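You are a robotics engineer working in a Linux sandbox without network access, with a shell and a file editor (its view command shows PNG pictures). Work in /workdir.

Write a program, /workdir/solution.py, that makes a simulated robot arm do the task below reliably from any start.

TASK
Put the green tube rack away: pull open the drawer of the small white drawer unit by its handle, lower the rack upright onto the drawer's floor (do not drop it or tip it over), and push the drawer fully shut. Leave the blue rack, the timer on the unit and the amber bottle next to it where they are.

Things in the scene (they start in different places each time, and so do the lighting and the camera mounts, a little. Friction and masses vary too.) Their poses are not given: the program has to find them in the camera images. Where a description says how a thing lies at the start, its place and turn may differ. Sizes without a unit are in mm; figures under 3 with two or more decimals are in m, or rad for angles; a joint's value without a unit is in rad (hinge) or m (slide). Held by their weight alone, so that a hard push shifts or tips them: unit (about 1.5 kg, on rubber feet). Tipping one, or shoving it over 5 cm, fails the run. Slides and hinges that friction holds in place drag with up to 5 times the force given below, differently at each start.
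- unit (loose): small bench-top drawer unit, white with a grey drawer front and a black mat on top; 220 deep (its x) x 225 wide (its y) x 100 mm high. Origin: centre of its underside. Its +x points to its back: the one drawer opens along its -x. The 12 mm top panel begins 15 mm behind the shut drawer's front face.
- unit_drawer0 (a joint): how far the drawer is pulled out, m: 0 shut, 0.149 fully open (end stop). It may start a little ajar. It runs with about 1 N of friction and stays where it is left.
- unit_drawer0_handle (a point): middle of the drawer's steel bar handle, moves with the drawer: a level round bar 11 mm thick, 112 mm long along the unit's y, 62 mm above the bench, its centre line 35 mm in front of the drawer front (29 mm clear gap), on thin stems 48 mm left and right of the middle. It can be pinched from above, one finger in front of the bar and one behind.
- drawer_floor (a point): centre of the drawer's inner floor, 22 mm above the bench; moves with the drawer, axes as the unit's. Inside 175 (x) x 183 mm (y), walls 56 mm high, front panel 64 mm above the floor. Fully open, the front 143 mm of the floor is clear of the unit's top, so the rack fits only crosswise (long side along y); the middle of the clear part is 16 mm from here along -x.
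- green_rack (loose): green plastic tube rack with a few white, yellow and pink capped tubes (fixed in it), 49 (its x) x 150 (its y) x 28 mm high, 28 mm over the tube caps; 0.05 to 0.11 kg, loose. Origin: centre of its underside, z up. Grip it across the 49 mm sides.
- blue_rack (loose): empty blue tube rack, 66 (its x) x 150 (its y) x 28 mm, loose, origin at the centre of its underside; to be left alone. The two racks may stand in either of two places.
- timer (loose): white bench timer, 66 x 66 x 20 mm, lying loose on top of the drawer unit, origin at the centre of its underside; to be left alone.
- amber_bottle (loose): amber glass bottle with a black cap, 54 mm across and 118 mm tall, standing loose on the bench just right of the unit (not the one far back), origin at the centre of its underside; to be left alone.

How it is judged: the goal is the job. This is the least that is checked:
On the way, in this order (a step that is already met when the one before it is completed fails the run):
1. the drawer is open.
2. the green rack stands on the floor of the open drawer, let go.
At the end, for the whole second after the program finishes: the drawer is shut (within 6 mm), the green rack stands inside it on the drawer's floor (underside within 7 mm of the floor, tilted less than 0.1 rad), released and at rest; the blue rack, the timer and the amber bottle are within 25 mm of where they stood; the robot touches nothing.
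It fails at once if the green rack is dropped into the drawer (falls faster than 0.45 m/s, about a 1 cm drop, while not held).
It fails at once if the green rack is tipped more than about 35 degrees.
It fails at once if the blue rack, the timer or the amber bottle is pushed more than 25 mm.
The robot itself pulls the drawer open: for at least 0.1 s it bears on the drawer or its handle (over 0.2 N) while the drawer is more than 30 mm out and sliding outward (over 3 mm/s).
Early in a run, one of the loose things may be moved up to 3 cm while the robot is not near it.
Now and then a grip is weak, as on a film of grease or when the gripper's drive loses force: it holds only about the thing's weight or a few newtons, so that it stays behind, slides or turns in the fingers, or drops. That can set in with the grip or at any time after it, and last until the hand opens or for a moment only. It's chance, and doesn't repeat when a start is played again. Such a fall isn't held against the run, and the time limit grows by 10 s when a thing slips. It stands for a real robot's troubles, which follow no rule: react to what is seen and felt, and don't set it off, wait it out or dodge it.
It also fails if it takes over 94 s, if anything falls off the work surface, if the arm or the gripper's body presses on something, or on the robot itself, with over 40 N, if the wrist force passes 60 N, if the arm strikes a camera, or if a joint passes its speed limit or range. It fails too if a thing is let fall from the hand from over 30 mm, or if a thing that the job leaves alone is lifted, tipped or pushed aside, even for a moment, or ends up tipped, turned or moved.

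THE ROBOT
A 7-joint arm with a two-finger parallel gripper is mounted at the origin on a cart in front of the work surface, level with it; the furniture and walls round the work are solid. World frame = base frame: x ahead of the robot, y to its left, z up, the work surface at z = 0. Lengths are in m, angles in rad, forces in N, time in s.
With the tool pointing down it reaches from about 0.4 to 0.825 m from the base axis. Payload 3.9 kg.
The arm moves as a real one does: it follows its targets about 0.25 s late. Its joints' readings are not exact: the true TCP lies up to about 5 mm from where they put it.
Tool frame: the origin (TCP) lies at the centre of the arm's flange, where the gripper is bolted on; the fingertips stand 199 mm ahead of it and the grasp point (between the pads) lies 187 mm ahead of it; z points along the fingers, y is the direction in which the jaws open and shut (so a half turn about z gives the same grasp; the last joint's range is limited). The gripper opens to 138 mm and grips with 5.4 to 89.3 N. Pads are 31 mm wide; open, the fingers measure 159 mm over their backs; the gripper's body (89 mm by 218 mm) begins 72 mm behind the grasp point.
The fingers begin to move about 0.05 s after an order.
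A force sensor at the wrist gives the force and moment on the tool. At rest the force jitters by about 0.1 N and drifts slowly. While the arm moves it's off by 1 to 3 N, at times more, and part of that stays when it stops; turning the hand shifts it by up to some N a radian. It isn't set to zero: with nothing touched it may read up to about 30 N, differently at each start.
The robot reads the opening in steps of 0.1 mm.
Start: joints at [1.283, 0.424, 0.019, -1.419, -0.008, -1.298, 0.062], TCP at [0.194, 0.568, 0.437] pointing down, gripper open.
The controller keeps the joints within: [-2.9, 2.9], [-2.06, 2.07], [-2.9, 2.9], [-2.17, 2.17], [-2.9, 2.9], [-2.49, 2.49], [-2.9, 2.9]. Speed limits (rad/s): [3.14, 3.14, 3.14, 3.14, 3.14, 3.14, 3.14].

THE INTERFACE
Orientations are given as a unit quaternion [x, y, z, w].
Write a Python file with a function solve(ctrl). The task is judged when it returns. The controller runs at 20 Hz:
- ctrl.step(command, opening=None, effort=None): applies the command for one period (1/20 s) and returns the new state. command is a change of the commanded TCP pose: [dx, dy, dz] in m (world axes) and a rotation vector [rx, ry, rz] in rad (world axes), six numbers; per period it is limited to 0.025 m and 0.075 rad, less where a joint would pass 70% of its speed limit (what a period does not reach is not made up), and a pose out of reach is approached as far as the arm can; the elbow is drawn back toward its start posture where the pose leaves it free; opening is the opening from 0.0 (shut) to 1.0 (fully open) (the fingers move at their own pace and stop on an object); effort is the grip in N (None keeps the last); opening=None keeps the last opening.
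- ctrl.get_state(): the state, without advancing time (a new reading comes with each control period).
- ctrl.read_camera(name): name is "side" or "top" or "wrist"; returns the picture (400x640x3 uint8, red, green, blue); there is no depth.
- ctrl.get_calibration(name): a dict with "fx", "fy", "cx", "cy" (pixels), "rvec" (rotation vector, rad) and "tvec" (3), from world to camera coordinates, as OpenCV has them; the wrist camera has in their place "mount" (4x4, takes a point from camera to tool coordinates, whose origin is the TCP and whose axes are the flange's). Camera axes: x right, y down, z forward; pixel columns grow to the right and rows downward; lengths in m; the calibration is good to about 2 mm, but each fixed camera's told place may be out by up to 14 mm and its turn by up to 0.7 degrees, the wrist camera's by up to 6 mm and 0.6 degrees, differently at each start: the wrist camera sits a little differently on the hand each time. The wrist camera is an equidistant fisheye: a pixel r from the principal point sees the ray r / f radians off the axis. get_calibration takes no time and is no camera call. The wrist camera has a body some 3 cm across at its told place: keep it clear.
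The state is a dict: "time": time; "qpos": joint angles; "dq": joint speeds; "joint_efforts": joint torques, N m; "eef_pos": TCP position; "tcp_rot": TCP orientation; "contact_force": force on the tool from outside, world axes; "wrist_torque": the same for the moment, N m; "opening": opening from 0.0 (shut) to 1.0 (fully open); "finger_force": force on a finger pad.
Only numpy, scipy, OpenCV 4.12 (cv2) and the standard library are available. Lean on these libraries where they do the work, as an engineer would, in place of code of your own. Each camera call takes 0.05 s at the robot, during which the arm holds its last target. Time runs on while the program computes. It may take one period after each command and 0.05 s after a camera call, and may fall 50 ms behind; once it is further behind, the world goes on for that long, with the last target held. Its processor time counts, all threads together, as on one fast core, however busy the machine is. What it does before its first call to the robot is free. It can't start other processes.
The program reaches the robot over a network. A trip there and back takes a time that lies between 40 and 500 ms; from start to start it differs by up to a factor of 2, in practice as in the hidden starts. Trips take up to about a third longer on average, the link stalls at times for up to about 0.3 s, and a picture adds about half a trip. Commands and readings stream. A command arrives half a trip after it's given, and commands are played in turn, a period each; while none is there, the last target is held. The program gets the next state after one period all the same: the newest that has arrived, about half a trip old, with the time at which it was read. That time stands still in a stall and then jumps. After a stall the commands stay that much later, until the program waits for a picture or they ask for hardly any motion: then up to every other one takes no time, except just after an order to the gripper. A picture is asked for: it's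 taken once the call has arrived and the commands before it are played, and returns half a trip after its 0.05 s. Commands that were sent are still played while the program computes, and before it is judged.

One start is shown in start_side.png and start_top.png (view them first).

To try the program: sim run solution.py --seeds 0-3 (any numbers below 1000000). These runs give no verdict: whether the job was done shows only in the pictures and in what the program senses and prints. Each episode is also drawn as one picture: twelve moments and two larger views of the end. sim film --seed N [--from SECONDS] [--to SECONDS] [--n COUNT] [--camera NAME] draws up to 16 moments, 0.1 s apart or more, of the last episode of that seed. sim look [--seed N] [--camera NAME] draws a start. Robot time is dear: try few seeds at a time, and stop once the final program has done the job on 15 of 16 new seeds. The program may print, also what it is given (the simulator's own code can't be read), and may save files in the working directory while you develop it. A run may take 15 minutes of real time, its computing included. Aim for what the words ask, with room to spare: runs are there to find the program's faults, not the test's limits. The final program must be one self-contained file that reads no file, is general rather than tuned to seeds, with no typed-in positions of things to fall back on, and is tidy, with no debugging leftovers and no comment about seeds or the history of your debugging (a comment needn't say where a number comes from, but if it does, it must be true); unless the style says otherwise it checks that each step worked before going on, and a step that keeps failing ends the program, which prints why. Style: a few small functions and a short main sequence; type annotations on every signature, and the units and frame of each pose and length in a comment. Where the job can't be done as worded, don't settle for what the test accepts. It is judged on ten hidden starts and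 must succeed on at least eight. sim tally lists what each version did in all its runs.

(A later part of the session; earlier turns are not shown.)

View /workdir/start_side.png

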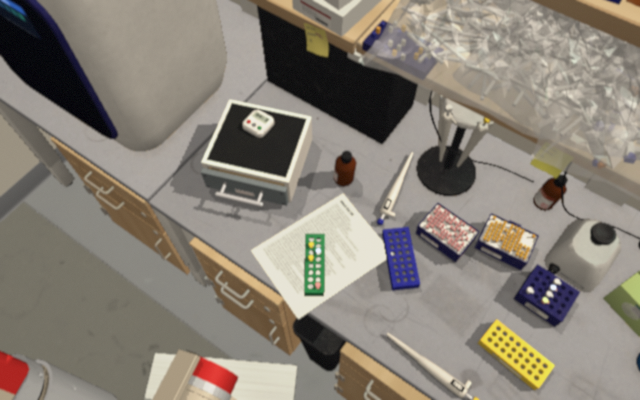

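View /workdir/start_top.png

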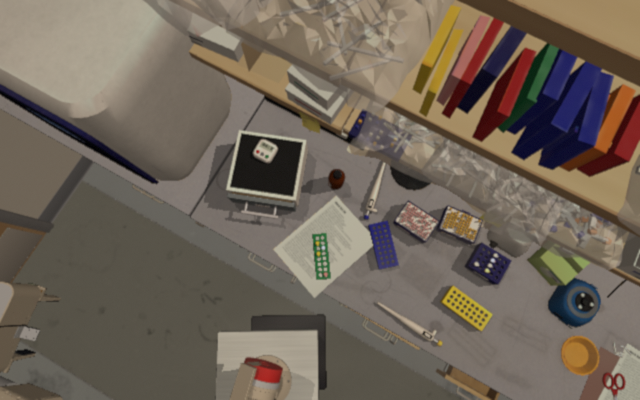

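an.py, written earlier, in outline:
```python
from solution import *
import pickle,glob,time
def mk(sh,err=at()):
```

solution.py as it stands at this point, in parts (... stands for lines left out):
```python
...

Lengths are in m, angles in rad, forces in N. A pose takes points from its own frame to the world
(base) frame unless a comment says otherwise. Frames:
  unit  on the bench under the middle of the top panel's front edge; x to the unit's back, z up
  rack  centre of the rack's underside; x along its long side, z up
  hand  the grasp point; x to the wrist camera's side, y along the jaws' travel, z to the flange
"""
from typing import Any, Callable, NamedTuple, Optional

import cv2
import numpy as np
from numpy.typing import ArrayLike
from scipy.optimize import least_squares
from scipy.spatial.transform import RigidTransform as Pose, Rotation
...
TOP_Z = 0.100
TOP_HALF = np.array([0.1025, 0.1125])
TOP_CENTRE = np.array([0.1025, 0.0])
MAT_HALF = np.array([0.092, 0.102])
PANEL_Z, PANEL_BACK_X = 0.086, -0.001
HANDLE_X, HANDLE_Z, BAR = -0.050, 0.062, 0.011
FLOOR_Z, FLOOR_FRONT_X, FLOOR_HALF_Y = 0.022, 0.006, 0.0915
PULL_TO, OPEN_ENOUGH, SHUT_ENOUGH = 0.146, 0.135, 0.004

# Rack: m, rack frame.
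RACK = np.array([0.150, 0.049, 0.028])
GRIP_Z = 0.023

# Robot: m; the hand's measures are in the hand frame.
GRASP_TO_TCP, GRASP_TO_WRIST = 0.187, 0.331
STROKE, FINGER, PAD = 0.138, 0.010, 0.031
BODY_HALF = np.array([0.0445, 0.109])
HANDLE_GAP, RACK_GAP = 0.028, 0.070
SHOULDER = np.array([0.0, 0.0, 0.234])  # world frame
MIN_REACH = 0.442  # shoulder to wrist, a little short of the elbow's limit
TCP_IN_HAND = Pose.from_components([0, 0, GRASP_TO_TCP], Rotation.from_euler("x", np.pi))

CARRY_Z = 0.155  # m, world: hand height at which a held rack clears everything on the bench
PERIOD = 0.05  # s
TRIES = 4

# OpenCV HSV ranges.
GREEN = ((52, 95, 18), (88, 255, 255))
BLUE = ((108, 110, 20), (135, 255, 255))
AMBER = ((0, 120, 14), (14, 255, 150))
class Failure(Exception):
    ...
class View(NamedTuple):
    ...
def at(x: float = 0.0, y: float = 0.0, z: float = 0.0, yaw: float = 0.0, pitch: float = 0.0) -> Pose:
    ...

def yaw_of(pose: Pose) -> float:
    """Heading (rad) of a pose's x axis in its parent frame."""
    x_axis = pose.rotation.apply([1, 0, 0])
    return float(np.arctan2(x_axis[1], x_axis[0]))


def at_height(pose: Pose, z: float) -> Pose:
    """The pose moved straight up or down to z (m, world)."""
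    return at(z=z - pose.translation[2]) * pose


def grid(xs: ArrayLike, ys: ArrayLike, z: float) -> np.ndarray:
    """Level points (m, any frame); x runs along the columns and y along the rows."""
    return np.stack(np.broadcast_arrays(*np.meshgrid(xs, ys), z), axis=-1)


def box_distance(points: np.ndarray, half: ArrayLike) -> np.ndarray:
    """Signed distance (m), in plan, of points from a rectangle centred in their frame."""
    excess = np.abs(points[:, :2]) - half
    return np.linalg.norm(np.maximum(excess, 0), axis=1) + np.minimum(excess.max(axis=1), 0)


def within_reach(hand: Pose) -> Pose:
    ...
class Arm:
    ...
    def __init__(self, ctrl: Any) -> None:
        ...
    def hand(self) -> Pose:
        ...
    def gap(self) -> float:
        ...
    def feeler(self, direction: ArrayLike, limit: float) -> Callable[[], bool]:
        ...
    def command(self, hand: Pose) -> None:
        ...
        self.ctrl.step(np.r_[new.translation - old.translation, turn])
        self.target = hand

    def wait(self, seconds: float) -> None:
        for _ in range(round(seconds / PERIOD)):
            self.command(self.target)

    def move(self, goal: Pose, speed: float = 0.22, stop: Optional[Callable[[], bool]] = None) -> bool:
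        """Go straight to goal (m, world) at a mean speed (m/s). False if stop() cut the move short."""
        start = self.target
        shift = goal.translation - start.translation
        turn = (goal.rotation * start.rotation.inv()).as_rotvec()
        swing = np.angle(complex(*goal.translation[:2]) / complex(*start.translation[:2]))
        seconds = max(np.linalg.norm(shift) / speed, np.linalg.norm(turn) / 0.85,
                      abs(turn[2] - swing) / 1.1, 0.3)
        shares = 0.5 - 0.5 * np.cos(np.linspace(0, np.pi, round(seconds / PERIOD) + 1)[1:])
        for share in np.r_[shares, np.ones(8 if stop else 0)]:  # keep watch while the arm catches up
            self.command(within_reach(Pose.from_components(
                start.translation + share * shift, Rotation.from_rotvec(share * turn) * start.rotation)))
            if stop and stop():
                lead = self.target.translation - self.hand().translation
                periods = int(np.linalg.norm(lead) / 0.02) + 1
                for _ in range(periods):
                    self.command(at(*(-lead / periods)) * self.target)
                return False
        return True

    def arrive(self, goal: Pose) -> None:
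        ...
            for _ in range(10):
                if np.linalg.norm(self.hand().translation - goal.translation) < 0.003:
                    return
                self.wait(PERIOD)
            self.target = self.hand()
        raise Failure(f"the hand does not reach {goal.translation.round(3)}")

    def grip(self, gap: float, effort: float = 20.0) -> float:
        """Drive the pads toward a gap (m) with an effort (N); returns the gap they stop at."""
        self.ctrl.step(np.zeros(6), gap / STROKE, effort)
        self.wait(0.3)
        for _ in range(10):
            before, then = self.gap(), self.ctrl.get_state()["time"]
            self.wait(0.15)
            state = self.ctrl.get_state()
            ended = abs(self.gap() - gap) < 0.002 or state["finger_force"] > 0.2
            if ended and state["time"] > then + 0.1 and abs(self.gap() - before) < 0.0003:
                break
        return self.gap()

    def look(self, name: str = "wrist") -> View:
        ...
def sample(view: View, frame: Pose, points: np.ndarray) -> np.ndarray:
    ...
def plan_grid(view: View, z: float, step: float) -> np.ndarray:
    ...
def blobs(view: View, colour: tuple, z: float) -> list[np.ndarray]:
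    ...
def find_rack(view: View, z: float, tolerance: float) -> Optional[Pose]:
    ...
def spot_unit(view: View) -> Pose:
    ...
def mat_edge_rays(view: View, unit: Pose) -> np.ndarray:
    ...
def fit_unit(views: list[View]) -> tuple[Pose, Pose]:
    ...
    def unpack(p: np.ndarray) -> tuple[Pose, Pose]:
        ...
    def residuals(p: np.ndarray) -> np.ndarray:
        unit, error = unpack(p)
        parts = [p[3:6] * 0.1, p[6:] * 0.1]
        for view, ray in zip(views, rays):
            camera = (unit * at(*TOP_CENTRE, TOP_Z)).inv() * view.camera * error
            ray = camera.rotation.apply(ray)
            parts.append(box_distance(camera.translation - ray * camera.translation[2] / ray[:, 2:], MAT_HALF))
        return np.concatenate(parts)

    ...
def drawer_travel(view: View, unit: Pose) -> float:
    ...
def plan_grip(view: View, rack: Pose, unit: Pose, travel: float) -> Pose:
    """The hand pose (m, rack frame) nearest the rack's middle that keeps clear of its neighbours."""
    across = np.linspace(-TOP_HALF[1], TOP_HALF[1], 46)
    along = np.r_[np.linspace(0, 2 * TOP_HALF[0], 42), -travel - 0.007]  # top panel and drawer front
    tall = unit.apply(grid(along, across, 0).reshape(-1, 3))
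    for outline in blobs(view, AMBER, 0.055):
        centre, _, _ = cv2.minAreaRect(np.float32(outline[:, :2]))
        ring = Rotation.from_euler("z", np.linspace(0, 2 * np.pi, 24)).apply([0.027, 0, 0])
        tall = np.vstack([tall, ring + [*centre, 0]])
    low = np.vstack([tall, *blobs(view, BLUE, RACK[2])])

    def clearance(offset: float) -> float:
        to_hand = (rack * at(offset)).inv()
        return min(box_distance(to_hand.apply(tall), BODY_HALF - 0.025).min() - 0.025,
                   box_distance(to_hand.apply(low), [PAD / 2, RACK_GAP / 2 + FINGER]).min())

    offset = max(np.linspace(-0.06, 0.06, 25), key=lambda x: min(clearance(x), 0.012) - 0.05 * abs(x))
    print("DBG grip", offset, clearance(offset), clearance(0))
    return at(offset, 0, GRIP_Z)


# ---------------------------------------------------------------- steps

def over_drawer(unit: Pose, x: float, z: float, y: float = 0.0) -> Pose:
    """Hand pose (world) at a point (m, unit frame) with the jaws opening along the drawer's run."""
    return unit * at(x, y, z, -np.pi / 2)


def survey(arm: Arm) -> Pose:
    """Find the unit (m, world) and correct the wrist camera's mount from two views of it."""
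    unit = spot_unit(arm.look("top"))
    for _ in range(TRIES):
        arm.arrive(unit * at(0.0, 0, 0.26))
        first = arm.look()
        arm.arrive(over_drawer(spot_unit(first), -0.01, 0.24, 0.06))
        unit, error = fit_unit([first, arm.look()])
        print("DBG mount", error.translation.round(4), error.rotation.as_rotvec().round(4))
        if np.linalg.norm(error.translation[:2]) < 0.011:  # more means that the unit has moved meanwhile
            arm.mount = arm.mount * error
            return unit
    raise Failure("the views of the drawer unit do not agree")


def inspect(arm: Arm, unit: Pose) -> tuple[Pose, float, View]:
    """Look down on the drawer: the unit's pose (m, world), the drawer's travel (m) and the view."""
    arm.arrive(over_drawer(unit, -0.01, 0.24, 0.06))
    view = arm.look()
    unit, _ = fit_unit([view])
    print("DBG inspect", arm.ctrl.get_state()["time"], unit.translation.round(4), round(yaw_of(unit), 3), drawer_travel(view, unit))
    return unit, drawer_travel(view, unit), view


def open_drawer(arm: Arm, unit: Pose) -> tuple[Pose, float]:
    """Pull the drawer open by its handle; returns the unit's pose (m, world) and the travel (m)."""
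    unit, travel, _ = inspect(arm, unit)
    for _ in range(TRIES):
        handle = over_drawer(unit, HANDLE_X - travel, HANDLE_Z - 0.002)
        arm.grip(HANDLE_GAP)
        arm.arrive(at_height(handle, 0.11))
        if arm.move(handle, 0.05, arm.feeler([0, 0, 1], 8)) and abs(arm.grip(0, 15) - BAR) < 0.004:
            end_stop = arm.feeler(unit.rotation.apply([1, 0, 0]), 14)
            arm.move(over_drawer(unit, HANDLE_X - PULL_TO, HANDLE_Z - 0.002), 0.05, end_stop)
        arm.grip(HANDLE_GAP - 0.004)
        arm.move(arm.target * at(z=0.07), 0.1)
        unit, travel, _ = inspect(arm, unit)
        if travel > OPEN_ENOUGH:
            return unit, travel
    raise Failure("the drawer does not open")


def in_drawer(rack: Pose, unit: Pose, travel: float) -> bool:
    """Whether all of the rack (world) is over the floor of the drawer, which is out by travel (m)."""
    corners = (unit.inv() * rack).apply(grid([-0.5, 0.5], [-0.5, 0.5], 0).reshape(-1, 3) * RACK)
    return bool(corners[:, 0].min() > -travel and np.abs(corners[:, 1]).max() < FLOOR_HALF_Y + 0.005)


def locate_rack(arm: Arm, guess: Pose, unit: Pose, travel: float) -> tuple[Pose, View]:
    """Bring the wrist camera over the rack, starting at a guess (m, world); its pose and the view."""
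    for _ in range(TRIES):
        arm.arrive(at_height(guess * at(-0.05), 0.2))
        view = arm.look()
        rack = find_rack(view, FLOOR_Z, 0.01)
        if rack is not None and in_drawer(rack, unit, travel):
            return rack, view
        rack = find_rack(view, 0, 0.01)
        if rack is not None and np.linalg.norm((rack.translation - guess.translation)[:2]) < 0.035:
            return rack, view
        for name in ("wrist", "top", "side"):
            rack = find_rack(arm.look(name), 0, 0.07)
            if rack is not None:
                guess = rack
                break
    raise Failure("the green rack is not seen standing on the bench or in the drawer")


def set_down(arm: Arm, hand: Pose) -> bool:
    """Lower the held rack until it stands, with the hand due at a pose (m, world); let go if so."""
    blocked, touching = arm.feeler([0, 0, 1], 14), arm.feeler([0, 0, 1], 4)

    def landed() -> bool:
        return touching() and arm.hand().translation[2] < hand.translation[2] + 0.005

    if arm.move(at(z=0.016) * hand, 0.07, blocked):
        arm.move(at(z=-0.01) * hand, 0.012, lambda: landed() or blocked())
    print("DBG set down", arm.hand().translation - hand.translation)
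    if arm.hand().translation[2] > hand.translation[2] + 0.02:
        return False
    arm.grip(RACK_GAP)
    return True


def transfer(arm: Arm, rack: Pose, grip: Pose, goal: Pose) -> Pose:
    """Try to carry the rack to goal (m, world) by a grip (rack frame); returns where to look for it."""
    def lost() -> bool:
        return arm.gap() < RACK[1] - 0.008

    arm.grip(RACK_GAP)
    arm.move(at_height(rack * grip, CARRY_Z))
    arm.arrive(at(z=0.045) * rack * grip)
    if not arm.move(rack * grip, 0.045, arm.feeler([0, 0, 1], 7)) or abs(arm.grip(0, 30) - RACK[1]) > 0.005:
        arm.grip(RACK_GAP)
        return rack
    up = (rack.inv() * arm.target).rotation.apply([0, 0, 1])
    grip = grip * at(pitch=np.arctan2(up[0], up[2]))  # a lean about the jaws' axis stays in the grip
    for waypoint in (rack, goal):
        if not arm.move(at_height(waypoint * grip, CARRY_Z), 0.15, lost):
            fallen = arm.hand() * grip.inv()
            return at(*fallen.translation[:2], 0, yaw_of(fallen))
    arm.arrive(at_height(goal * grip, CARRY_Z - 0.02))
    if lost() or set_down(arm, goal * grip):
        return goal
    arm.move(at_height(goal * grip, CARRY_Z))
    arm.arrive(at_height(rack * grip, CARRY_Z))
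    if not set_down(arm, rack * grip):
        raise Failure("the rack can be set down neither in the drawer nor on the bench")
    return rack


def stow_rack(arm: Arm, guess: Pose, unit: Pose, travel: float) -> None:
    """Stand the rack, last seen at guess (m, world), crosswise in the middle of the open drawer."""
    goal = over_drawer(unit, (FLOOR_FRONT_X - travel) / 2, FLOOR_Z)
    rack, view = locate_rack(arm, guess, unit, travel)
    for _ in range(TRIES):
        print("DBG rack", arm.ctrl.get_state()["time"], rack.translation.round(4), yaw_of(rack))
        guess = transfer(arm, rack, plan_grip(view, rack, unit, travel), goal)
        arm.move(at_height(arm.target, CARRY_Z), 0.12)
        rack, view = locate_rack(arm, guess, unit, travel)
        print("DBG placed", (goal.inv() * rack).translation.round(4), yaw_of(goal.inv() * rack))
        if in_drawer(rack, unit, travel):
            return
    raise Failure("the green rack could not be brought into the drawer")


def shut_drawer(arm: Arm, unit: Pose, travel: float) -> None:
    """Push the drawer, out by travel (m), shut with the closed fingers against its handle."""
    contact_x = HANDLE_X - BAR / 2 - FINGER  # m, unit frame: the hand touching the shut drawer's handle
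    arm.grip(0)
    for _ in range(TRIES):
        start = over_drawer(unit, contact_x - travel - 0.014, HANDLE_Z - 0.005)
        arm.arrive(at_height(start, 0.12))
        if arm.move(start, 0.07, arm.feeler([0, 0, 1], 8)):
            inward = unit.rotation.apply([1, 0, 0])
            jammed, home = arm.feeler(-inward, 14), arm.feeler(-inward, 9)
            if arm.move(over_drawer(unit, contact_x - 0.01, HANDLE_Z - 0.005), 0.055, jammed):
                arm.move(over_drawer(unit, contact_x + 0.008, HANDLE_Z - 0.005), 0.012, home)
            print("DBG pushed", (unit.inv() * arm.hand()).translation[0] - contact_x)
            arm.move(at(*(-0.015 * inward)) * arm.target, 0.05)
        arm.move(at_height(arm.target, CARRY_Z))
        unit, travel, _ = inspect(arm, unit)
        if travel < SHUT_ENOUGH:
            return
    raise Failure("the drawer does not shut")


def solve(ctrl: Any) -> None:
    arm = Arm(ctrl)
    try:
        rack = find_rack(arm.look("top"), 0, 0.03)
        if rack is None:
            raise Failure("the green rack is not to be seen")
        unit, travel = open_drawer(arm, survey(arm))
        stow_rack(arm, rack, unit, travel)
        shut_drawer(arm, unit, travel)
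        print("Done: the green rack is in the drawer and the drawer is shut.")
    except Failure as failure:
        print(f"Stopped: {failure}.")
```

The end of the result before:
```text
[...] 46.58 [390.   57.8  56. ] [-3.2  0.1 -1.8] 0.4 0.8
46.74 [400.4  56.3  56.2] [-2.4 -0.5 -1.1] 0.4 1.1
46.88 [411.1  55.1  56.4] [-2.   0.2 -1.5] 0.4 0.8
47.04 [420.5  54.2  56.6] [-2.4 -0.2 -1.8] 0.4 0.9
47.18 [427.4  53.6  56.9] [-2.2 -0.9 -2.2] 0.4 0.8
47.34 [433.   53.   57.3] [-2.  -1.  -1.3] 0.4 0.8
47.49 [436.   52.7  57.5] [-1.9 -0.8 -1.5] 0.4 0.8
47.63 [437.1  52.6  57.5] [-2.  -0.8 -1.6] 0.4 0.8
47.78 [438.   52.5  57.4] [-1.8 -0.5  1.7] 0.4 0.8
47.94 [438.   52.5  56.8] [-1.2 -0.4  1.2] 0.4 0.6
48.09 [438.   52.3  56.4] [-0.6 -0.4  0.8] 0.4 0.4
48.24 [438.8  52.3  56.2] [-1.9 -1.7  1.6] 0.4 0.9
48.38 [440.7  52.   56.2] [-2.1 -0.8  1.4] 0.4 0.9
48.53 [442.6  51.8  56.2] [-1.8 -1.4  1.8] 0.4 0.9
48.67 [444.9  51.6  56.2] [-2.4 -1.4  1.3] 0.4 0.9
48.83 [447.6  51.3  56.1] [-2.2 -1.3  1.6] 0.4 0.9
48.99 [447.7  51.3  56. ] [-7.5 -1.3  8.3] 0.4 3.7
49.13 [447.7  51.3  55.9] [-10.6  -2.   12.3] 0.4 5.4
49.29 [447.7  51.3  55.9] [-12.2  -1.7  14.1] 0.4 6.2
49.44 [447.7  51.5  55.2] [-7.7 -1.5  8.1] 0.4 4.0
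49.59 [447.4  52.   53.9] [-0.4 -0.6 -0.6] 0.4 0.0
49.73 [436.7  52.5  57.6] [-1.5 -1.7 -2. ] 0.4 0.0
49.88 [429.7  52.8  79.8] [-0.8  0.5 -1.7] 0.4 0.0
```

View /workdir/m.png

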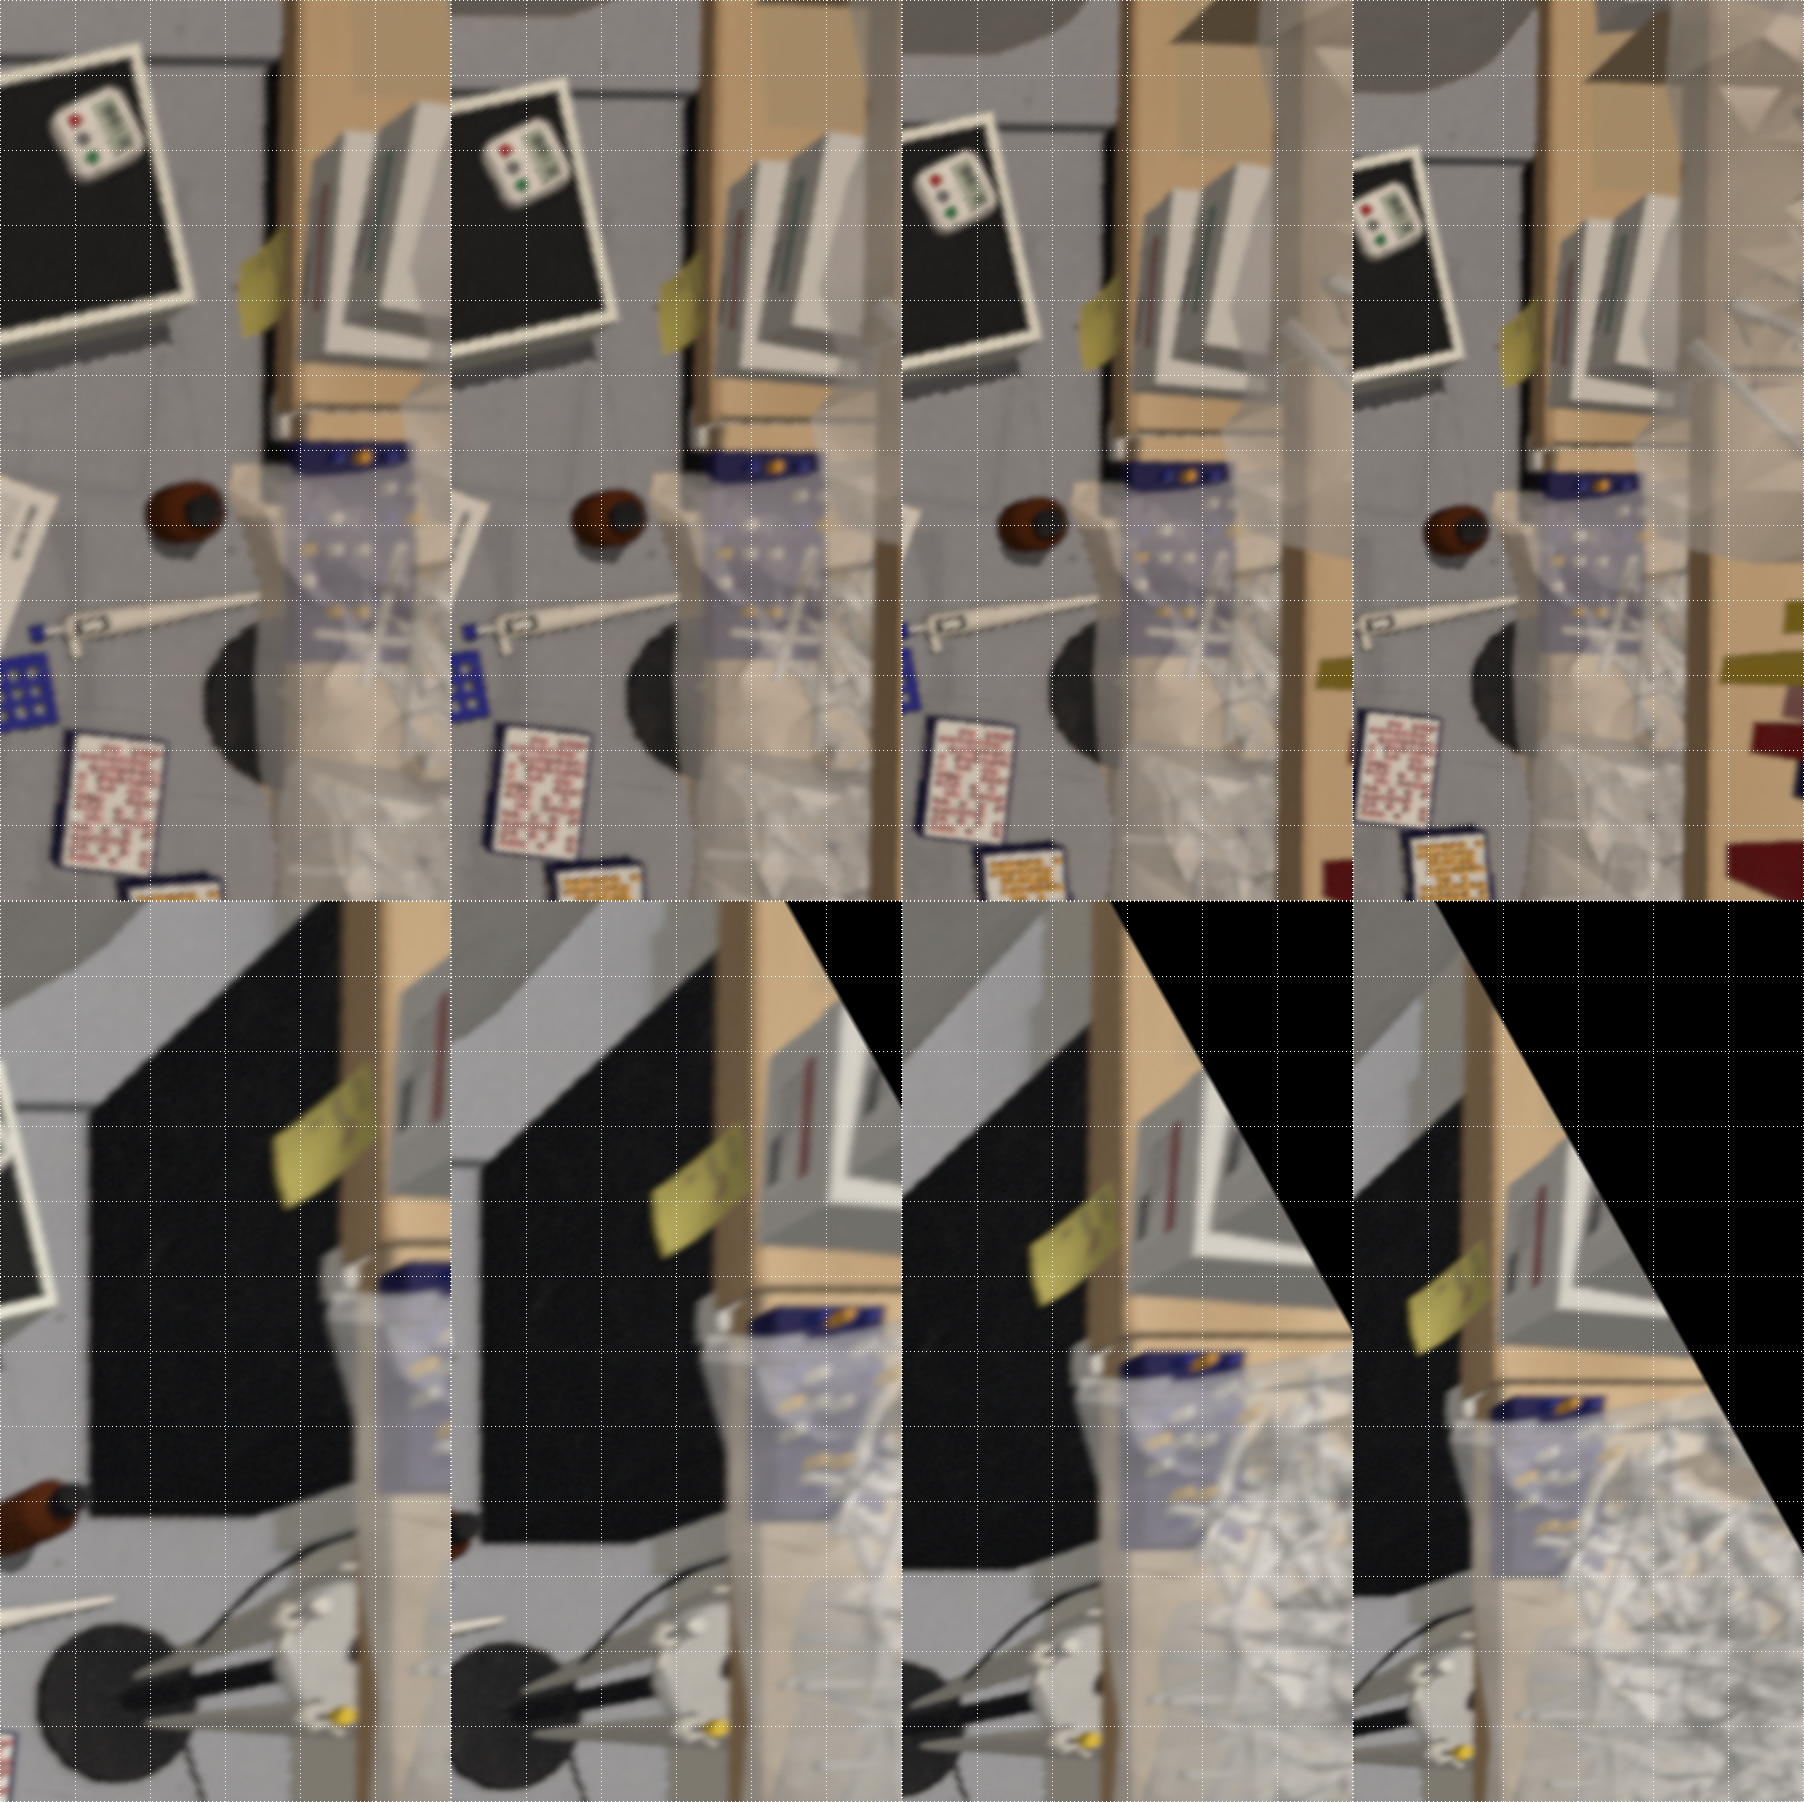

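```bash
cd /workdir; python3 - <<'E'
s=open('solution.py').read()
def rep(a,b):
    global s
    assert s.count(a)==1,a
    s=s.replace(a,b)
def repf(name,new):
    global s
    i=s.index('def '+name+'(');j=s.index('\n\n\n',i)
    s=s[:i]+new.strip('\n')+s[j:]
rep('''CARRY_Z = 0.155''','''# Workspace limit (world): raised, the hand stays this far (m) along this direction, short of the shelf.
SHELF_LIMIT, TO_SHELF = 0.555, np.array([0.866, -0.5, 0.0])

CARRY_Z = 0.155''')
rep('''def grid(''','''def raised(hand: Pose, z: float = CARRY_Z) -> Pose:
    """The hand pose lifted to z (m, world), drawn back as far as the wrist needs to clear the shelf."""
    excess = max(hand.translation @ TO_SHELF - SHELF_LIMIT, 0)
    return at(*(-excess * TO_SHELF)) * at_height(hand, z)


def grid(''')
rep('''GRIP_Z = 0.023''','''RACK_CORNERS = RACK * list(product((-0.5, 0.5), (-0.5, 0.5), (0, 1)))
GRIP_Z = 0.023''')
rep('from typing','from itertools import product\nfrom typing')
repf('find_rack','''
def spot_rack(view: View) -> Optional[tuple[Pose, np.ndarray]]:
    """Rough pose and outline (m, world) of the green patch most like the rack in size, if any."""
    best, least = None, 0.08
    for outline in blobs(view, GREEN, RACK[2]):
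        (x, y), size, degrees = cv2.minAreaRect(np.float32(outline[:, :2]))
        misfit = np.abs(np.sort(size)[::-1] - RACK[:2]).max()
        if misfit < least:
            yaw = np.radians(degrees) + (np.pi / 2 if size[0] < size[1] else 0)
            lowest = np.arctan2(y, x) - 2.2  # keeps the last joint in range and the turn to the drawer short
            best, least = (at(x, y, 0, lowest + (yaw - lowest) % np.pi), outline), misfit
    return best


def fit_rack(views: list[View]) -> Optional[Pose]:
    """Full pose (m, world) of the rack, if a box of its size explains its outline in all views."""
    spotted = [spot_rack(view) for view in views]
    if None in spotted:
        return None
    rough = spotted[-1][0]
    directions = rough.rotation.apply(COMPASS).T
    extents = [(outline @ directions).max(axis=0) + 0.0013 for _, outline in spotted]  # masks lose their rim

    def unpack(p: np.ndarray) -> Pose:
        return rough * Pose.from_components(p[:3], Rotation.from_rotvec(p[3:]))

    def residuals(p: np.ndarray) -> np.ndarray:
        parts = [p[3:5] * 0.004]
        for view, extent in zip(views, extents):
            eye = view.camera.translation
            corners = on_level(eye, unpack(p).apply(RACK_CORNERS) - eye, RACK[2])
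            parts.append((corners @ directions).max(axis=0) - extent)
        return np.concatenate(parts)

    fit = min((least_squares(residuals, [0, 0, 0.01, 0, pitch, 0], loss="soft_l1", f_scale=0.001, ftol=1e-3)
               for pitch in (-0.3, 0.3)), key=lambda result: result.cost)
    print("DBG fit", unpack(fit.x).translation.round(4), fit.x[3:].round(3), round(yaw_of(rough), 2), np.abs(fit.fun).mean().round(5))
    return unpack(fit.x) if np.abs(fit.fun).mean() < 0.0015 else None
''')
rep('''def box_distance(''','''def on_level(eye: np.ndarray, rays: np.ndarray, z: float) -> np.ndarray:
    """Where rays from eye meet the level z (m, all in one frame)."""
    return eye + rays * (z - eye[2]) / rays[:, 2:]


def box_distance(''')
rep('''            ray = camera.rotation.apply(ray)
            parts.append(box_distance(camera.translation - ray * camera.translation[2] / ray[:, 2:], MAT_HALF))''',
'''            parts.append(box_distance(on_level(camera.translation, camera.rotation.apply(ray), 0), MAT_HALF))''')
rep('TRIES = 4\n','TRIES = 4\nCOMPASS = Rotation.from_rotvec(np.outer(np.arange(24), [0, 0, np.pi / 12])).apply([1, 0, 0])  # level unit vectors\n')
rep('''        ring = Rotation.from_euler("z", np.linspace(0, 2 * np.pi, 24)).apply([0.027, 0, 0])
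        tall = np.vstack([tall, ring + [*centre, 0]])''','''        print("DBG amber", np.round(centre, 3), np.round(cv2.minAreaRect(np.float32(outline[:, :2]))[1], 3), (rack.inv().apply([*centre, 0])).round(3))
        if (unit.inv().apply([*centre, 0]))[1] < -TOP_HALF[1]:  # not the drawer's wood
            tall = np.vstack([tall, BOTTLE_RADIUS * COMPASS + [*centre, 0]])''')
rep('\n# Robot: m;','BOTTLE_RADIUS = 0.027\n\n# Robot: m;')
rep('arm.arrive(unit * at(0.0, 0, 0.26))','arm.arrive(raised(unit, 0.24))')
rep('arm.arrive(over_drawer(spot_unit(first), -0.01, 0.24, 0.06))','arm.arrive(lookout(spot_unit(first)))')
rep('arm.arrive(over_drawer(unit, -0.01, 0.24, 0.06))','arm.arrive(lookout(unit))')
repf('over_drawer','''
def over_drawer(unit: Pose, x: float, z: float) -> Pose:
    """Hand pose (world) at a point (m, unit frame) with the jaws opening along the drawer's run."""
    return unit * at(x, 0, z, -np.pi / 2)


def lookout(unit: Pose) -> Pose:
    """Hand pose (m, world) from which the wrist camera looks down on the top panel's front edge."""
    return raised(over_drawer(unit, -0.01, 0) * at(-0.06), 0.24)
''')
rep('tuple[Pose, float, View]:\n    """Look down on the drawer: the unit\'s pose (m, world), the drawer\'s travel (m) and the view."""','tuple[Pose, float]:\n    """Look down on the drawer: the unit\'s pose (m, world) and the drawer\'s travel (m)."""')
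rep('drawer_travel(view, unit), view','drawer_travel(view, unit)')
s=s.replace('unit, travel, _ =','unit, travel =')
rep('''            end_stop = arm.feeler(unit.rotation.apply([1, 0, 0]), 14)
''','''            arm.grip(BAR + 0.002, 30)  # with this play the fingers neither lift the unit nor press it down
            end_stop = arm.feeler(unit.rotation.apply([1, 0, 0]), 12)
''')
repf('in_drawer','''
def stands_at(rack: Pose, z: float) -> bool:
    """Whether the rack (world) is level with its underside at height z (m), as far as can be seen."""
    return abs(rack.translation[2] - z) < 0.012 and tilt_of(rack) < 0.12


def in_drawer(rack: Pose, unit: Pose, travel: float) -> bool:
    """Whether the rack (world) stands on the floor of the drawer, which is out by travel (m)."""
    x, y, _ = (unit.inv() * rack).apply(RACK_CORNERS).T
    return stands_at(rack, FLOOR_Z) and x.min() > -travel and np.abs(y).max() < FLOOR_HALF_Y + 0.005
''')
rep('def at_height(','''def tilt_of(pose: Pose) -> float:
    """Angle (rad) between a pose's z axis and its parent frame's."""
    return float(np.arccos(min(pose.rotation.apply([0, 0, 1])[2], 1)))


def on_bench(pose: Pose) -> Pose:
    """The level pose on the bench under a pose (m, world)."""
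    return at(*pose.translation[:2], 0, yaw_of(pose))


def at_height(''')
repf('locate_rack','''
def locate_rack(arm: Arm, guess: Pose) -> tuple[Pose, View]:
    """Measure the rack's pose (m, world) from two wrist views near a guess; also the last view."""
    for _ in range(TRIES):
        arm.ctrl.step(np.zeros(6), 1.0)
        above = raised(on_bench(guess) * at(-0.075), 0.2)
        aside = above * at(y=-np.copysign(0.07, above.rotation.apply([0, 1, 0]) @ TO_SHELF))
        views = []
        for hand in (aside, above):
            arm.arrive(hand)
            views.append(arm.look())
        rack = fit_rack(views)
        if rack is not None:
            return rack, views[-1]
        guess = search_rack(arm, ("wrist", "top", "side"))
    raise Failure("the pose of the green rack cannot be made out")
''')
rep('def locate_rack(','''def search_rack(arm: Arm, cameras: tuple[str, ...]) -> Pose:
    """Rough pose (m, world) of the rack from the first of the cameras that sees it."""
    for name in cameras:
        spotted = spot_rack(arm.look(name))
        if spotted:
            return spotted[0]
    raise Failure("the green rack is not to be seen")


def locate_rack(''')
repf('set_down','''
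def set_down(arm: Arm, hand: Pose) -> bool:
    """Lower the held rack until it stands, with the hand due at a pose (m, world); let go if so."""
    blocked, touching = arm.feeler([0, 0, 1], 12), arm.feeler([0, 0, 1], 4)

    def landed() -> bool:
        return touching() and arm.hand().translation[2] < hand.translation[2] + 0.005

    if arm.move(at(z=0.01) * hand, 0.06, blocked):
        arm.move(at(z=-0.008) * hand, 0.009, lambda: landed() or blocked())
    print("DBG set down", (arm.hand().translation - hand.translation).round(4))
    if arm.hand().translation[2] > hand.translation[2] + 0.02:
        return False
    arm.grip(RACK_GAP)
    return True
''')
repf('transfer','''
def transfer(arm: Arm, rack: Pose, grip: Pose, goal: Pose) -> Pose:
    """Try to carry the rack to goal (m, world) by a grip (rack frame); returns where to look for it."""
    def lost() -> bool:
        return arm.gap() < RACK[1] - 0.008

    arm.ctrl.step(np.zeros(6), RACK_GAP / STROKE)
    hover = at(z=0.045) * rack * grip
    arm.move(raised(hover))
    arm.arrive(hover)
    if not arm.move(rack * grip, 0.04, arm.feeler([0, 0, 1], 6)) or abs(arm.grip(0) - RACK[1]) > 0.005:
        print("DBG grasp failed", arm.gap())
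        arm.grip(RACK_GAP)
        arm.move(hover, 0.1)
        return rack
    up = (rack.inv() * arm.target).rotation.apply([0, 0, 1])
    grip = grip * at(pitch=np.arctan2(up[0], up[2]))  # a lean about the jaws' axis stays in the grip
    path = [at(z=0.045) * rack * grip, raised(on_bench(rack) * grip), raised(goal * grip)]
    if not all(arm.move(hand, 0.15, lost, linger=0) for hand in path):
        print("DBG LOST", arm.ctrl.get_state()["time"], arm.hand().translation.round(3))
        return arm.hand() * grip.inv()
    arm.arrive(raised(goal * grip, CARRY_Z - 0.02))
    if lost() or set_down(arm, goal * grip):
        return goal
    for hand in reversed(path):
        arm.arrive(hand)
    if not set_down(arm, rack * grip):
        raise Failure("the rack can be set down neither in the drawer nor where it was")
    arm.move(hover, 0.1)
    return rack
''')
repf('stow_rack','''
def stow_rack(arm: Arm, guess: Pose, unit: Pose, travel: float) -> None:
    """Stand the rack, last seen at guess (m, world), crosswise in the middle of the open drawer."""
    goal = over_drawer(unit, (FLOOR_FRONT_X - travel) / 2, FLOOR_Z)
    rack, view = locate_rack(arm, guess)
    for _ in range(TRIES):
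        print("DBG rack", arm.ctrl.get_state()["time"], round(rack.translation @ TO_SHELF, 3))
        if tilt_of(rack) > 0.6:
            raise Failure("the green rack has tipped over")
        if stands_at(rack, 0):
            rack = on_bench(rack)
        guess = transfer(arm, rack, plan_grip(view, rack, unit, travel), goal)
        arm.move(raised(arm.target), 0.12)
        rack, view = locate_rack(arm, guess)
        print("DBG placed", (goal.inv() * rack).translation.round(4), round(yaw_of(goal.inv() * rack), 3))
        if in_drawer(rack, unit, travel):
            return
    raise Failure("the green rack could not be brought into the drawer")
''')
rep('''stop: Optional[Callable[[], bool]] = None) -> bool:
        """Go straight to goal (m, world) at a mean speed (m/s). False if stop() cut the move short."""''','''stop: Optional[Callable[[], bool]] = None,
             linger: int = 8) -> bool:
        """Go straight to goal (m, world) at a mean speed (m/s). False if stop() cut the move short.

        stop() is watched for linger more periods at the end, while the arm catches up.
        """''')
rep('np.ones(8 if stop else 0)]:  # keep watch while the arm catches up','np.ones(linger if stop else 0)]:')
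rep('effort: float = 20.0','effort: float = 15.0')
rep('arm.grip(0, 15)','arm.grip(0)')
rep('arm.feeler(-inward, 9)','arm.feeler(-inward, 8)')
rep('contact_x + 0.008, HANDLE_Z - 0.005), 0.012','contact_x + 0.005, HANDLE_Z - 0.005), 0.008')
rep('contact_x - 0.01,','contact_x - 0.007,')
rep('''        arm.move(at_height(arm.target, CARRY_Z))''','''        arm.move(raised(arm.target))''')
rep('''        rack = find_rack(arm.look("top"), 0, 0.03)
        if rack is None:
            raise Failure("the green rack is not to be seen")
''','''        rack = search_rack(arm, ("top", "side"))
''')
open('solution.py','w').write(s)
E
python3 - <<'E'
from an import *
sh=pickle.load(open(sorted(glob.glob('data/p_*'))[1],'rb'))[1]
v0=mk(sh[0]);fs=[f'pics/look_{i}.png' for i in range(1,7)]+open('l.txt').read().split();T=[]
for i,fn in enumerate(fs):
    v=v0._replace(image=cv2.imread(fn)[...,::-1].copy());u=spot_unit(v);r=spot_rack(v)[0]
    y=[b.mean(0)[:2].round(3) for b in blobs(v,((22,140,90),(38,255,255)),.028) if b[:,0].mean()<.35]
    print(i+1,f(u),f(r),round(r.translation@TO_SHELF,3),y)
    T.append(cv2.imread(fn)[250:,190:510])
cv2.imwrite('m.png',np.vstack([np.hstack(T[i:i+6]) for i in range(0,42,6)]))
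E
cat solution.py wrap.txt > dev.py; sim run dev.py --seeds 2,6,9
```

View /workdir/m.png

```text
1 (array([0.5471, 0.0677, 0.    ]), -0.105) (array([ 0.4613, -0.3558,  0.    ]), -0.153) 0.577 [array([ 0.247, -0.612])]
2 (array([0.5385, 0.0463, 0.    ]), -0.279) (array([ 0.5934, -0.2016,  0.    ]), -2.173) 0.615 [array([ 0.246, -0.62 ])]
3 (array([ 0.6507, -0.0087,  0.    ]), -0.209) (array([ 0.4841, -0.1357,  0.    ]), 0.127) 0.487 [array([ 0.225, -0.612])]
4 (array([0.5217, 0.0783, 0.    ]), -0.209) (array([ 0.3467, -0.3295,  0.    ]), -2.182) 0.465 [array([ 0.229, -0.633])]
5 (array([ 0.6027, -0.0597,  0.    ]), -0.209) (array([ 0.4103, -0.229 ,  0.    ]), -1.646) 0.47 [array([ 0.238, -0.619])]
6 (array([0.6615, 0.0043, 0.    ]), -0.279) (array([ 0.4306, -0.1891,  0.    ]), -0.85) 0.467 [array([ 0.216, -0.585])]
7 (array([ 0.5495, -0.0202,  0.    ]), -0.244) (array([ 0.4574, -0.2301,  0.    ]), -2.447) 0.511 [array([ 0.24 , -0.599])]
8 (array([0.6187, 0.0372, 0.    ]), -0.07) (array([ 0.3935, -0.2419,  0.    ]), -0.999) 0.462 [array([ 0.26 , -0.638])]
9 (array([0.5705, 0.0398, 0.    ]), -0.244) (array([ 0.564, -0.154,  0.   ]), 0.0) 0.565 [array([ 0.196, -0.598])]
10 (array([0.5991, 0.0598, 0.    ]), -0.175) (array([ 0.4213, -0.3814,  0.    ]), -2.747) 0.556 [array([ 0.281, -0.626])]
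11 (array([0.5365, 0.0017, 0.    ]), -0.314) (array([ 0.3759, -0.2769,  0.    ]), -0.972) 0.464 [array([ 0.195, -0.618])]
12 (array([ 0.6195, -0.0287,  0.    ]), -0.279) (array([ 0.4568, -0.3256,  0.    ]), -0.171) 0.558 [array([ 0.22 , -0.594])]
13 (array([ 6.531e-01, -2.000e-04,  0.000e+00]), -0.175) (array([ 0.4716, -0.3592,  0.    ]), -0.395) 0.588 [array([ 0.248, -0.633])]
14 (array([ 0.6345, -0.0067,  0.    ]), -0.14) (array([ 0.3892, -0.369 ,  0.    ]), -1.285) 0.522 [array([ 0.205, -0.622])]
15 (array([ 0.6307, -0.0579,  0.    ]), -0.349) (array([ 0.3707, -0.2601,  0.    ]), -1.54) 0.451 [array([ 0.197, -0.607])]
16 (array([ 0.6255, -0.0497,  0.    ]), -0.279) (array([ 0.3959, -0.2766,  0.    ]), -0.588) 0.481 [array([ 0.224, -0.607])]
17 (array([0.6207, 0.0183, 0.    ]), -0.209) (array([ 0.4296, -0.2855,  0.    ]), -1.002) 0.515 [array([ 0.241, -0.629])]
18 (array([ 0.5647, -0.0669,  0.    ]), -0.349) (array([ 0.3431, -0.3837,  0.    ]), 0.05) 0.489 [array([ 0.207, -0.601])]
19 (array([ 0.5595, -0.0347,  0.    ]), -0.279) (array([ 0.4259, -0.397 ,  0.    ]), -2.061) 0.567 [array([ 0.226, -0.607])]
20 (array([ 0.5325, -0.0367,  0.    ]), -0.14) (array([ 0.4533, -0.2217,  0.    ]), -1.305) 0.503 [array([ 0.279, -0.637])]
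21 (array([0.6027, 0.0243, 0.    ]), -0.209) (array([ 0.3927, -0.2756,  0.    ]), 0.18) 0.478 [array([ 0.209, -0.593])]
22 (array([0.5277, 0.0483, 0.    ]), -0.209) (array([ 0.2921, -0.3428,  0.    ]), -1.816) 0.424 [array([ 0.2  , -0.601])]
23 (array([0.6117, 0.0123, 0.    ]), -0.209) (array([ 0.3743, -0.2318,  0.    ]), -0.288) 0.44 [array([ 0.265, -0.614])]
24 (array([ 0.5685, -0.0377,  0.    ]), -0.279) (array([ 0.4169, -0.3563,  0.    ]), -2.167) 0.539 [array([ 0.232, -0.628])]
25 (array([0.5805, 0.0563, 0.    ]), -0.14) (array([ 0.515 , -0.1567,  0.    ]), 0.644) 0.524 [array([ 0.27 , -0.623])]
26 (array([0.5727, 0.0393, 0.    ]), -0.209) (array([ 0.4313, -0.3451,  0.    ]), -0.31) 0.546 [array([ 0.204, -0.59 ])]
27 (array([0.5517, 0.0423, 0.    ]), -0.209) (array([ 0.4699, -0.2782,  0.    ]), -1.344) 0.546 [array([ 0.253, -0.6  ])]
28 (array([0.5607, 0.0453, 0.    ]), -0.209) (array([ 0.4506, -0.3308,  0.    ]), 0.058) 0.556 [array([ 0.255, -0.625])]
29 (array([0.5415, 0.0583, 0.    ]), -0.279) (array([ 0.2851, -0.323 ,  0.    ]), -1.595) 0.408 [array([ 0.199, -0.609])]
30 (array([ 0.6267, -0.0177,  0.    ]), -0.209) (array([ 0.446, -0.243,  0.   ]), -2.356) 0.508 [array([ 0.23 , -0.611])]
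31 (array([ 0.6285, -0.0277,  0.    ]), -0.14) (array([ 0.508 , -0.2955,  0.    ]), -1.834) 0.588 [array([ 0.263, -0.626])]
32 (array([ 0.5841, -0.0092,  0.    ]), -0.175) (array([ 0.4122, -0.2878,  0.    ]), -2.554) 0.501 [array([ 0.25 , -0.624])]
33 (array([ 0.5347, -0.0459,  0.    ]), -0.349) (array([ 0.3536, -0.4085,  0.    ]), -2.179) 0.511 [array([ 0.159, -0.589])]
34 (array([ 0.5955, -0.0007,  0.    ]), -0.14) (array([ 0.4884, -0.185 ,  0.    ]), -0.209) 0.515 [array([ 0.25 , -0.622])]
35 (array([0.5921, 0.0257, 0.    ]), -0.105) (array([ 0.4005, -0.1755,  0.    ]), 0.036) 0.435 [array([ 0.233, -0.62 ])]
36 (array([ 0.5145, -0.0587,  0.    ]), -0.279) (array([ 0.3319, -0.2984,  0.    ]), -0.266) 0.437 [array([ 0.193, -0.613])]
37 (array([ 0.5871, -0.0362,  0.    ]), -0.175) (array([ 0.3463, -0.2568,  0.    ]), -0.159) 0.428 [array([ 0.221, -0.621])]
38 (array([ 0.5775, -0.0587,  0.    ]), -0.279) (array([ 0.332 , -0.4166,  0.    ]), -0.372) 0.496 [array([ 0.165, -0.591])]
39 (array([0.5785, 0.0527, 0.    ]), -0.314) (array([ 0.5588, -0.1537,  0.    ]), 0.064) 0.561 [array([ 0.209, -0.599])]
40 (array([ 0.6064, -0.0543,  0.    ]), -0.419) (array([ 0.4566, -0.2471,  0.    ]), -1.995) 0.519 [array([ 0.156, -0.585])]
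41 (array([0.6405, 0.0113, 0.    ]), -0.14) (array([ 0.3515, -0.2486,  0.    ]), -0.567) 0.429 [array([ 0.211, -0.598])]
42 (array([0.5765, 0.0458, 0.    ]), -0.244) (array([ 0.4037, -0.1782,  0.    ]), 0.165) 0.439 [array([ 0.179, -0.582])]
43 (array([ 0.5681, -0.0703,  0.    ]), -0.105) (array([ 0.372 , -0.3008,  0.    ]), -1.742) 0.473 [array([ 0.242, -0.619])]
44 (array([0.6045, 0.0313, 0.    ]), -0.279) (array([ 0.395 , -0.3033,  0.    ]), -0.755) 0.494 [array([ 0.212, -0.614])]
45 (array([ 0.5385, -0.0847,  0.    ]), -0.14) (array([ 0.4033, -0.3727,  0.    ]), -2.226) 0.536 [array([ 0.219, -0.616])]
46 (array([0.5961, 0.0178, 0.    ]), -0.175) (array([ 0.5109, -0.1727,  0.    ]), 0.211) 0.529 [array([ 0.24 , -0.637])]
seed 2: ran (70.45 s, 2.12 s of it while the program computed)
  peaks (forces smoothed over 0.04 s; joint_speed as a share of its limit): {'wrist_N': 18.86, 'joint_speed': 0.43}
  printed:
    DBG mount [ 0.0025 -0.0035  0.    ] [ 0.0006 -0.0076 -0.0012]
    DBG inspect 11.0917 [0.5154 0.0396 0.    ] -0.281 0.01450000000000002
    DBG inspect 22.4167 [0.516  0.0396 0.    ] -0.282 0.14300000000000013
    DBG fit [ 0.5889 -0.203  -0.0078] [0.121 0.007 0.008] -2.21 0.00055
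    DBG rack 25.9917 0.611
    DBG amber [ 0.651 -0.286] [0.056 0.064] [ 0.03   0.099 -0.004]
    DBG grip -0.034999999999999996 -0.005469190123526077 -0.030553120379769434
    DBG grasp failed 0.07004116877453119
    DBG fit [ 0.5891 -0.2037 -0.0083] [0.135 0.023 0.016] -2.22 0.00062
    DBG placed [ 0.2133  0.2063 -0.0303] -0.351
    DBG rack 34.25 0.612
    DBG amber [ 0.648 -0.286] [0.055 0.068] [ 0.031  0.096 -0.004]
    DBG grip -0.034999999999999996 -0.004603712154346774 -0.03005275923149177
    DBG grasp failed 0.07004116877453119
    DBG fit [ 0.5884 -0.2028 -0.0071] [0.091 0.04  0.014] -2.22 0.00062
    DBG placed [ 0.2127  0.2054 -0.0291] -0.35
    DBG rack 42.2583 0.611
    DBG amber [ 0.648 -0.283] [0.054 0.067] [0.03  0.095 0.   ]
    DBG grip -0.034999999999999996 -0.004834637127480678 -0.0316524232973331
    DBG set down [-0.0008  0.0001 -0.0008]
    DBG fit [0.452  0.0586 0.0158] [0.088 0.013 0.005] -1.88 0.00052
    DBG placed [-0.0005  0.0017 -0.0062] -0.017
    DBG pushed 0.0003368470202955165
    DBG inspect 69.025 [0.5161 0.0394 0.    ] -0.282 0.0
    Done: the green rack is in the drawer and the drawer is shut.
    data/r_173068.pkl q4min -2.134308202436266 q7 2.2752267522757528
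seed 6: ran (56.2 s, 1.78 s of it while the program computed)
  peaks (forces smoothed over 0.04 s; joint_speed as a share of its limit): {'wrist_N': 11.03, 'joint_speed': 0.44}
  printed:
    DBG mount [ 0.0001 -0.0016  0.0061] [0.0024 0.0009 0.0002]
    DBG inspect 11.5667 [ 0.6227 -0.0024  0.    ] -0.217 0.0030000000000000105
    DBG inspect 23.4167 [ 0.6229 -0.0023  0.    ] -0.218 0.14450000000000013
    DBG fit [ 0.4297 -0.2186 -0.01  ] [ 0.017 -0.029 -0.011] -0.78 0.0006
    DBG rack 27.875 0.481
    DBG grip 0.0 0.04567159440289611 0.04567159440289611
    DBG set down [-0.0018  0.0002 -0.0004]
    DBG fit [0.5576 0.0114 0.0147] [ 0.093  0.014 -0.001] -1.78 0.00058
    DBG placed [ 0.0007  0.0025 -0.0073] 0.004
    DBG pushed 0.00023916426537673452
    DBG inspect 54.8417 [ 0.6233 -0.0029  0.    ] -0.218 0.0
    Done: the green rack is in the drawer and the drawer is shut.
    data/r_234889.pkl q4min -2.1332346166969516 q7 2.0408963004746568
seed 9: ran (49.93 s, 28.41 s of it while the program computed)
  peaks (forces smoothed over 0.04 s; joint_speed as a share of its limit): {'wrist_N': 1.81, 'joint_speed': 0.56}
  printed:
    DBG mount [0.1184 0.0004 0.3114] [ 0.  0. -0.]
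    DBG mount [ 0.1712 -0.0008  0.3131] [ 0.  0. -0.]
    Stopped: the drawer unit is not to be seen.
    data/r_211102.pkl q4min -2.1058886271303394 q7 1.4083827911594662
seed 2 drawn, picture: /workdir/pics/film_9_2.png
seed 6 drawn, picture: /workdir/pics/film_9_6.png
seed 9 drawn, picture: /workdir/pics/film_9_9.png
3 run
```

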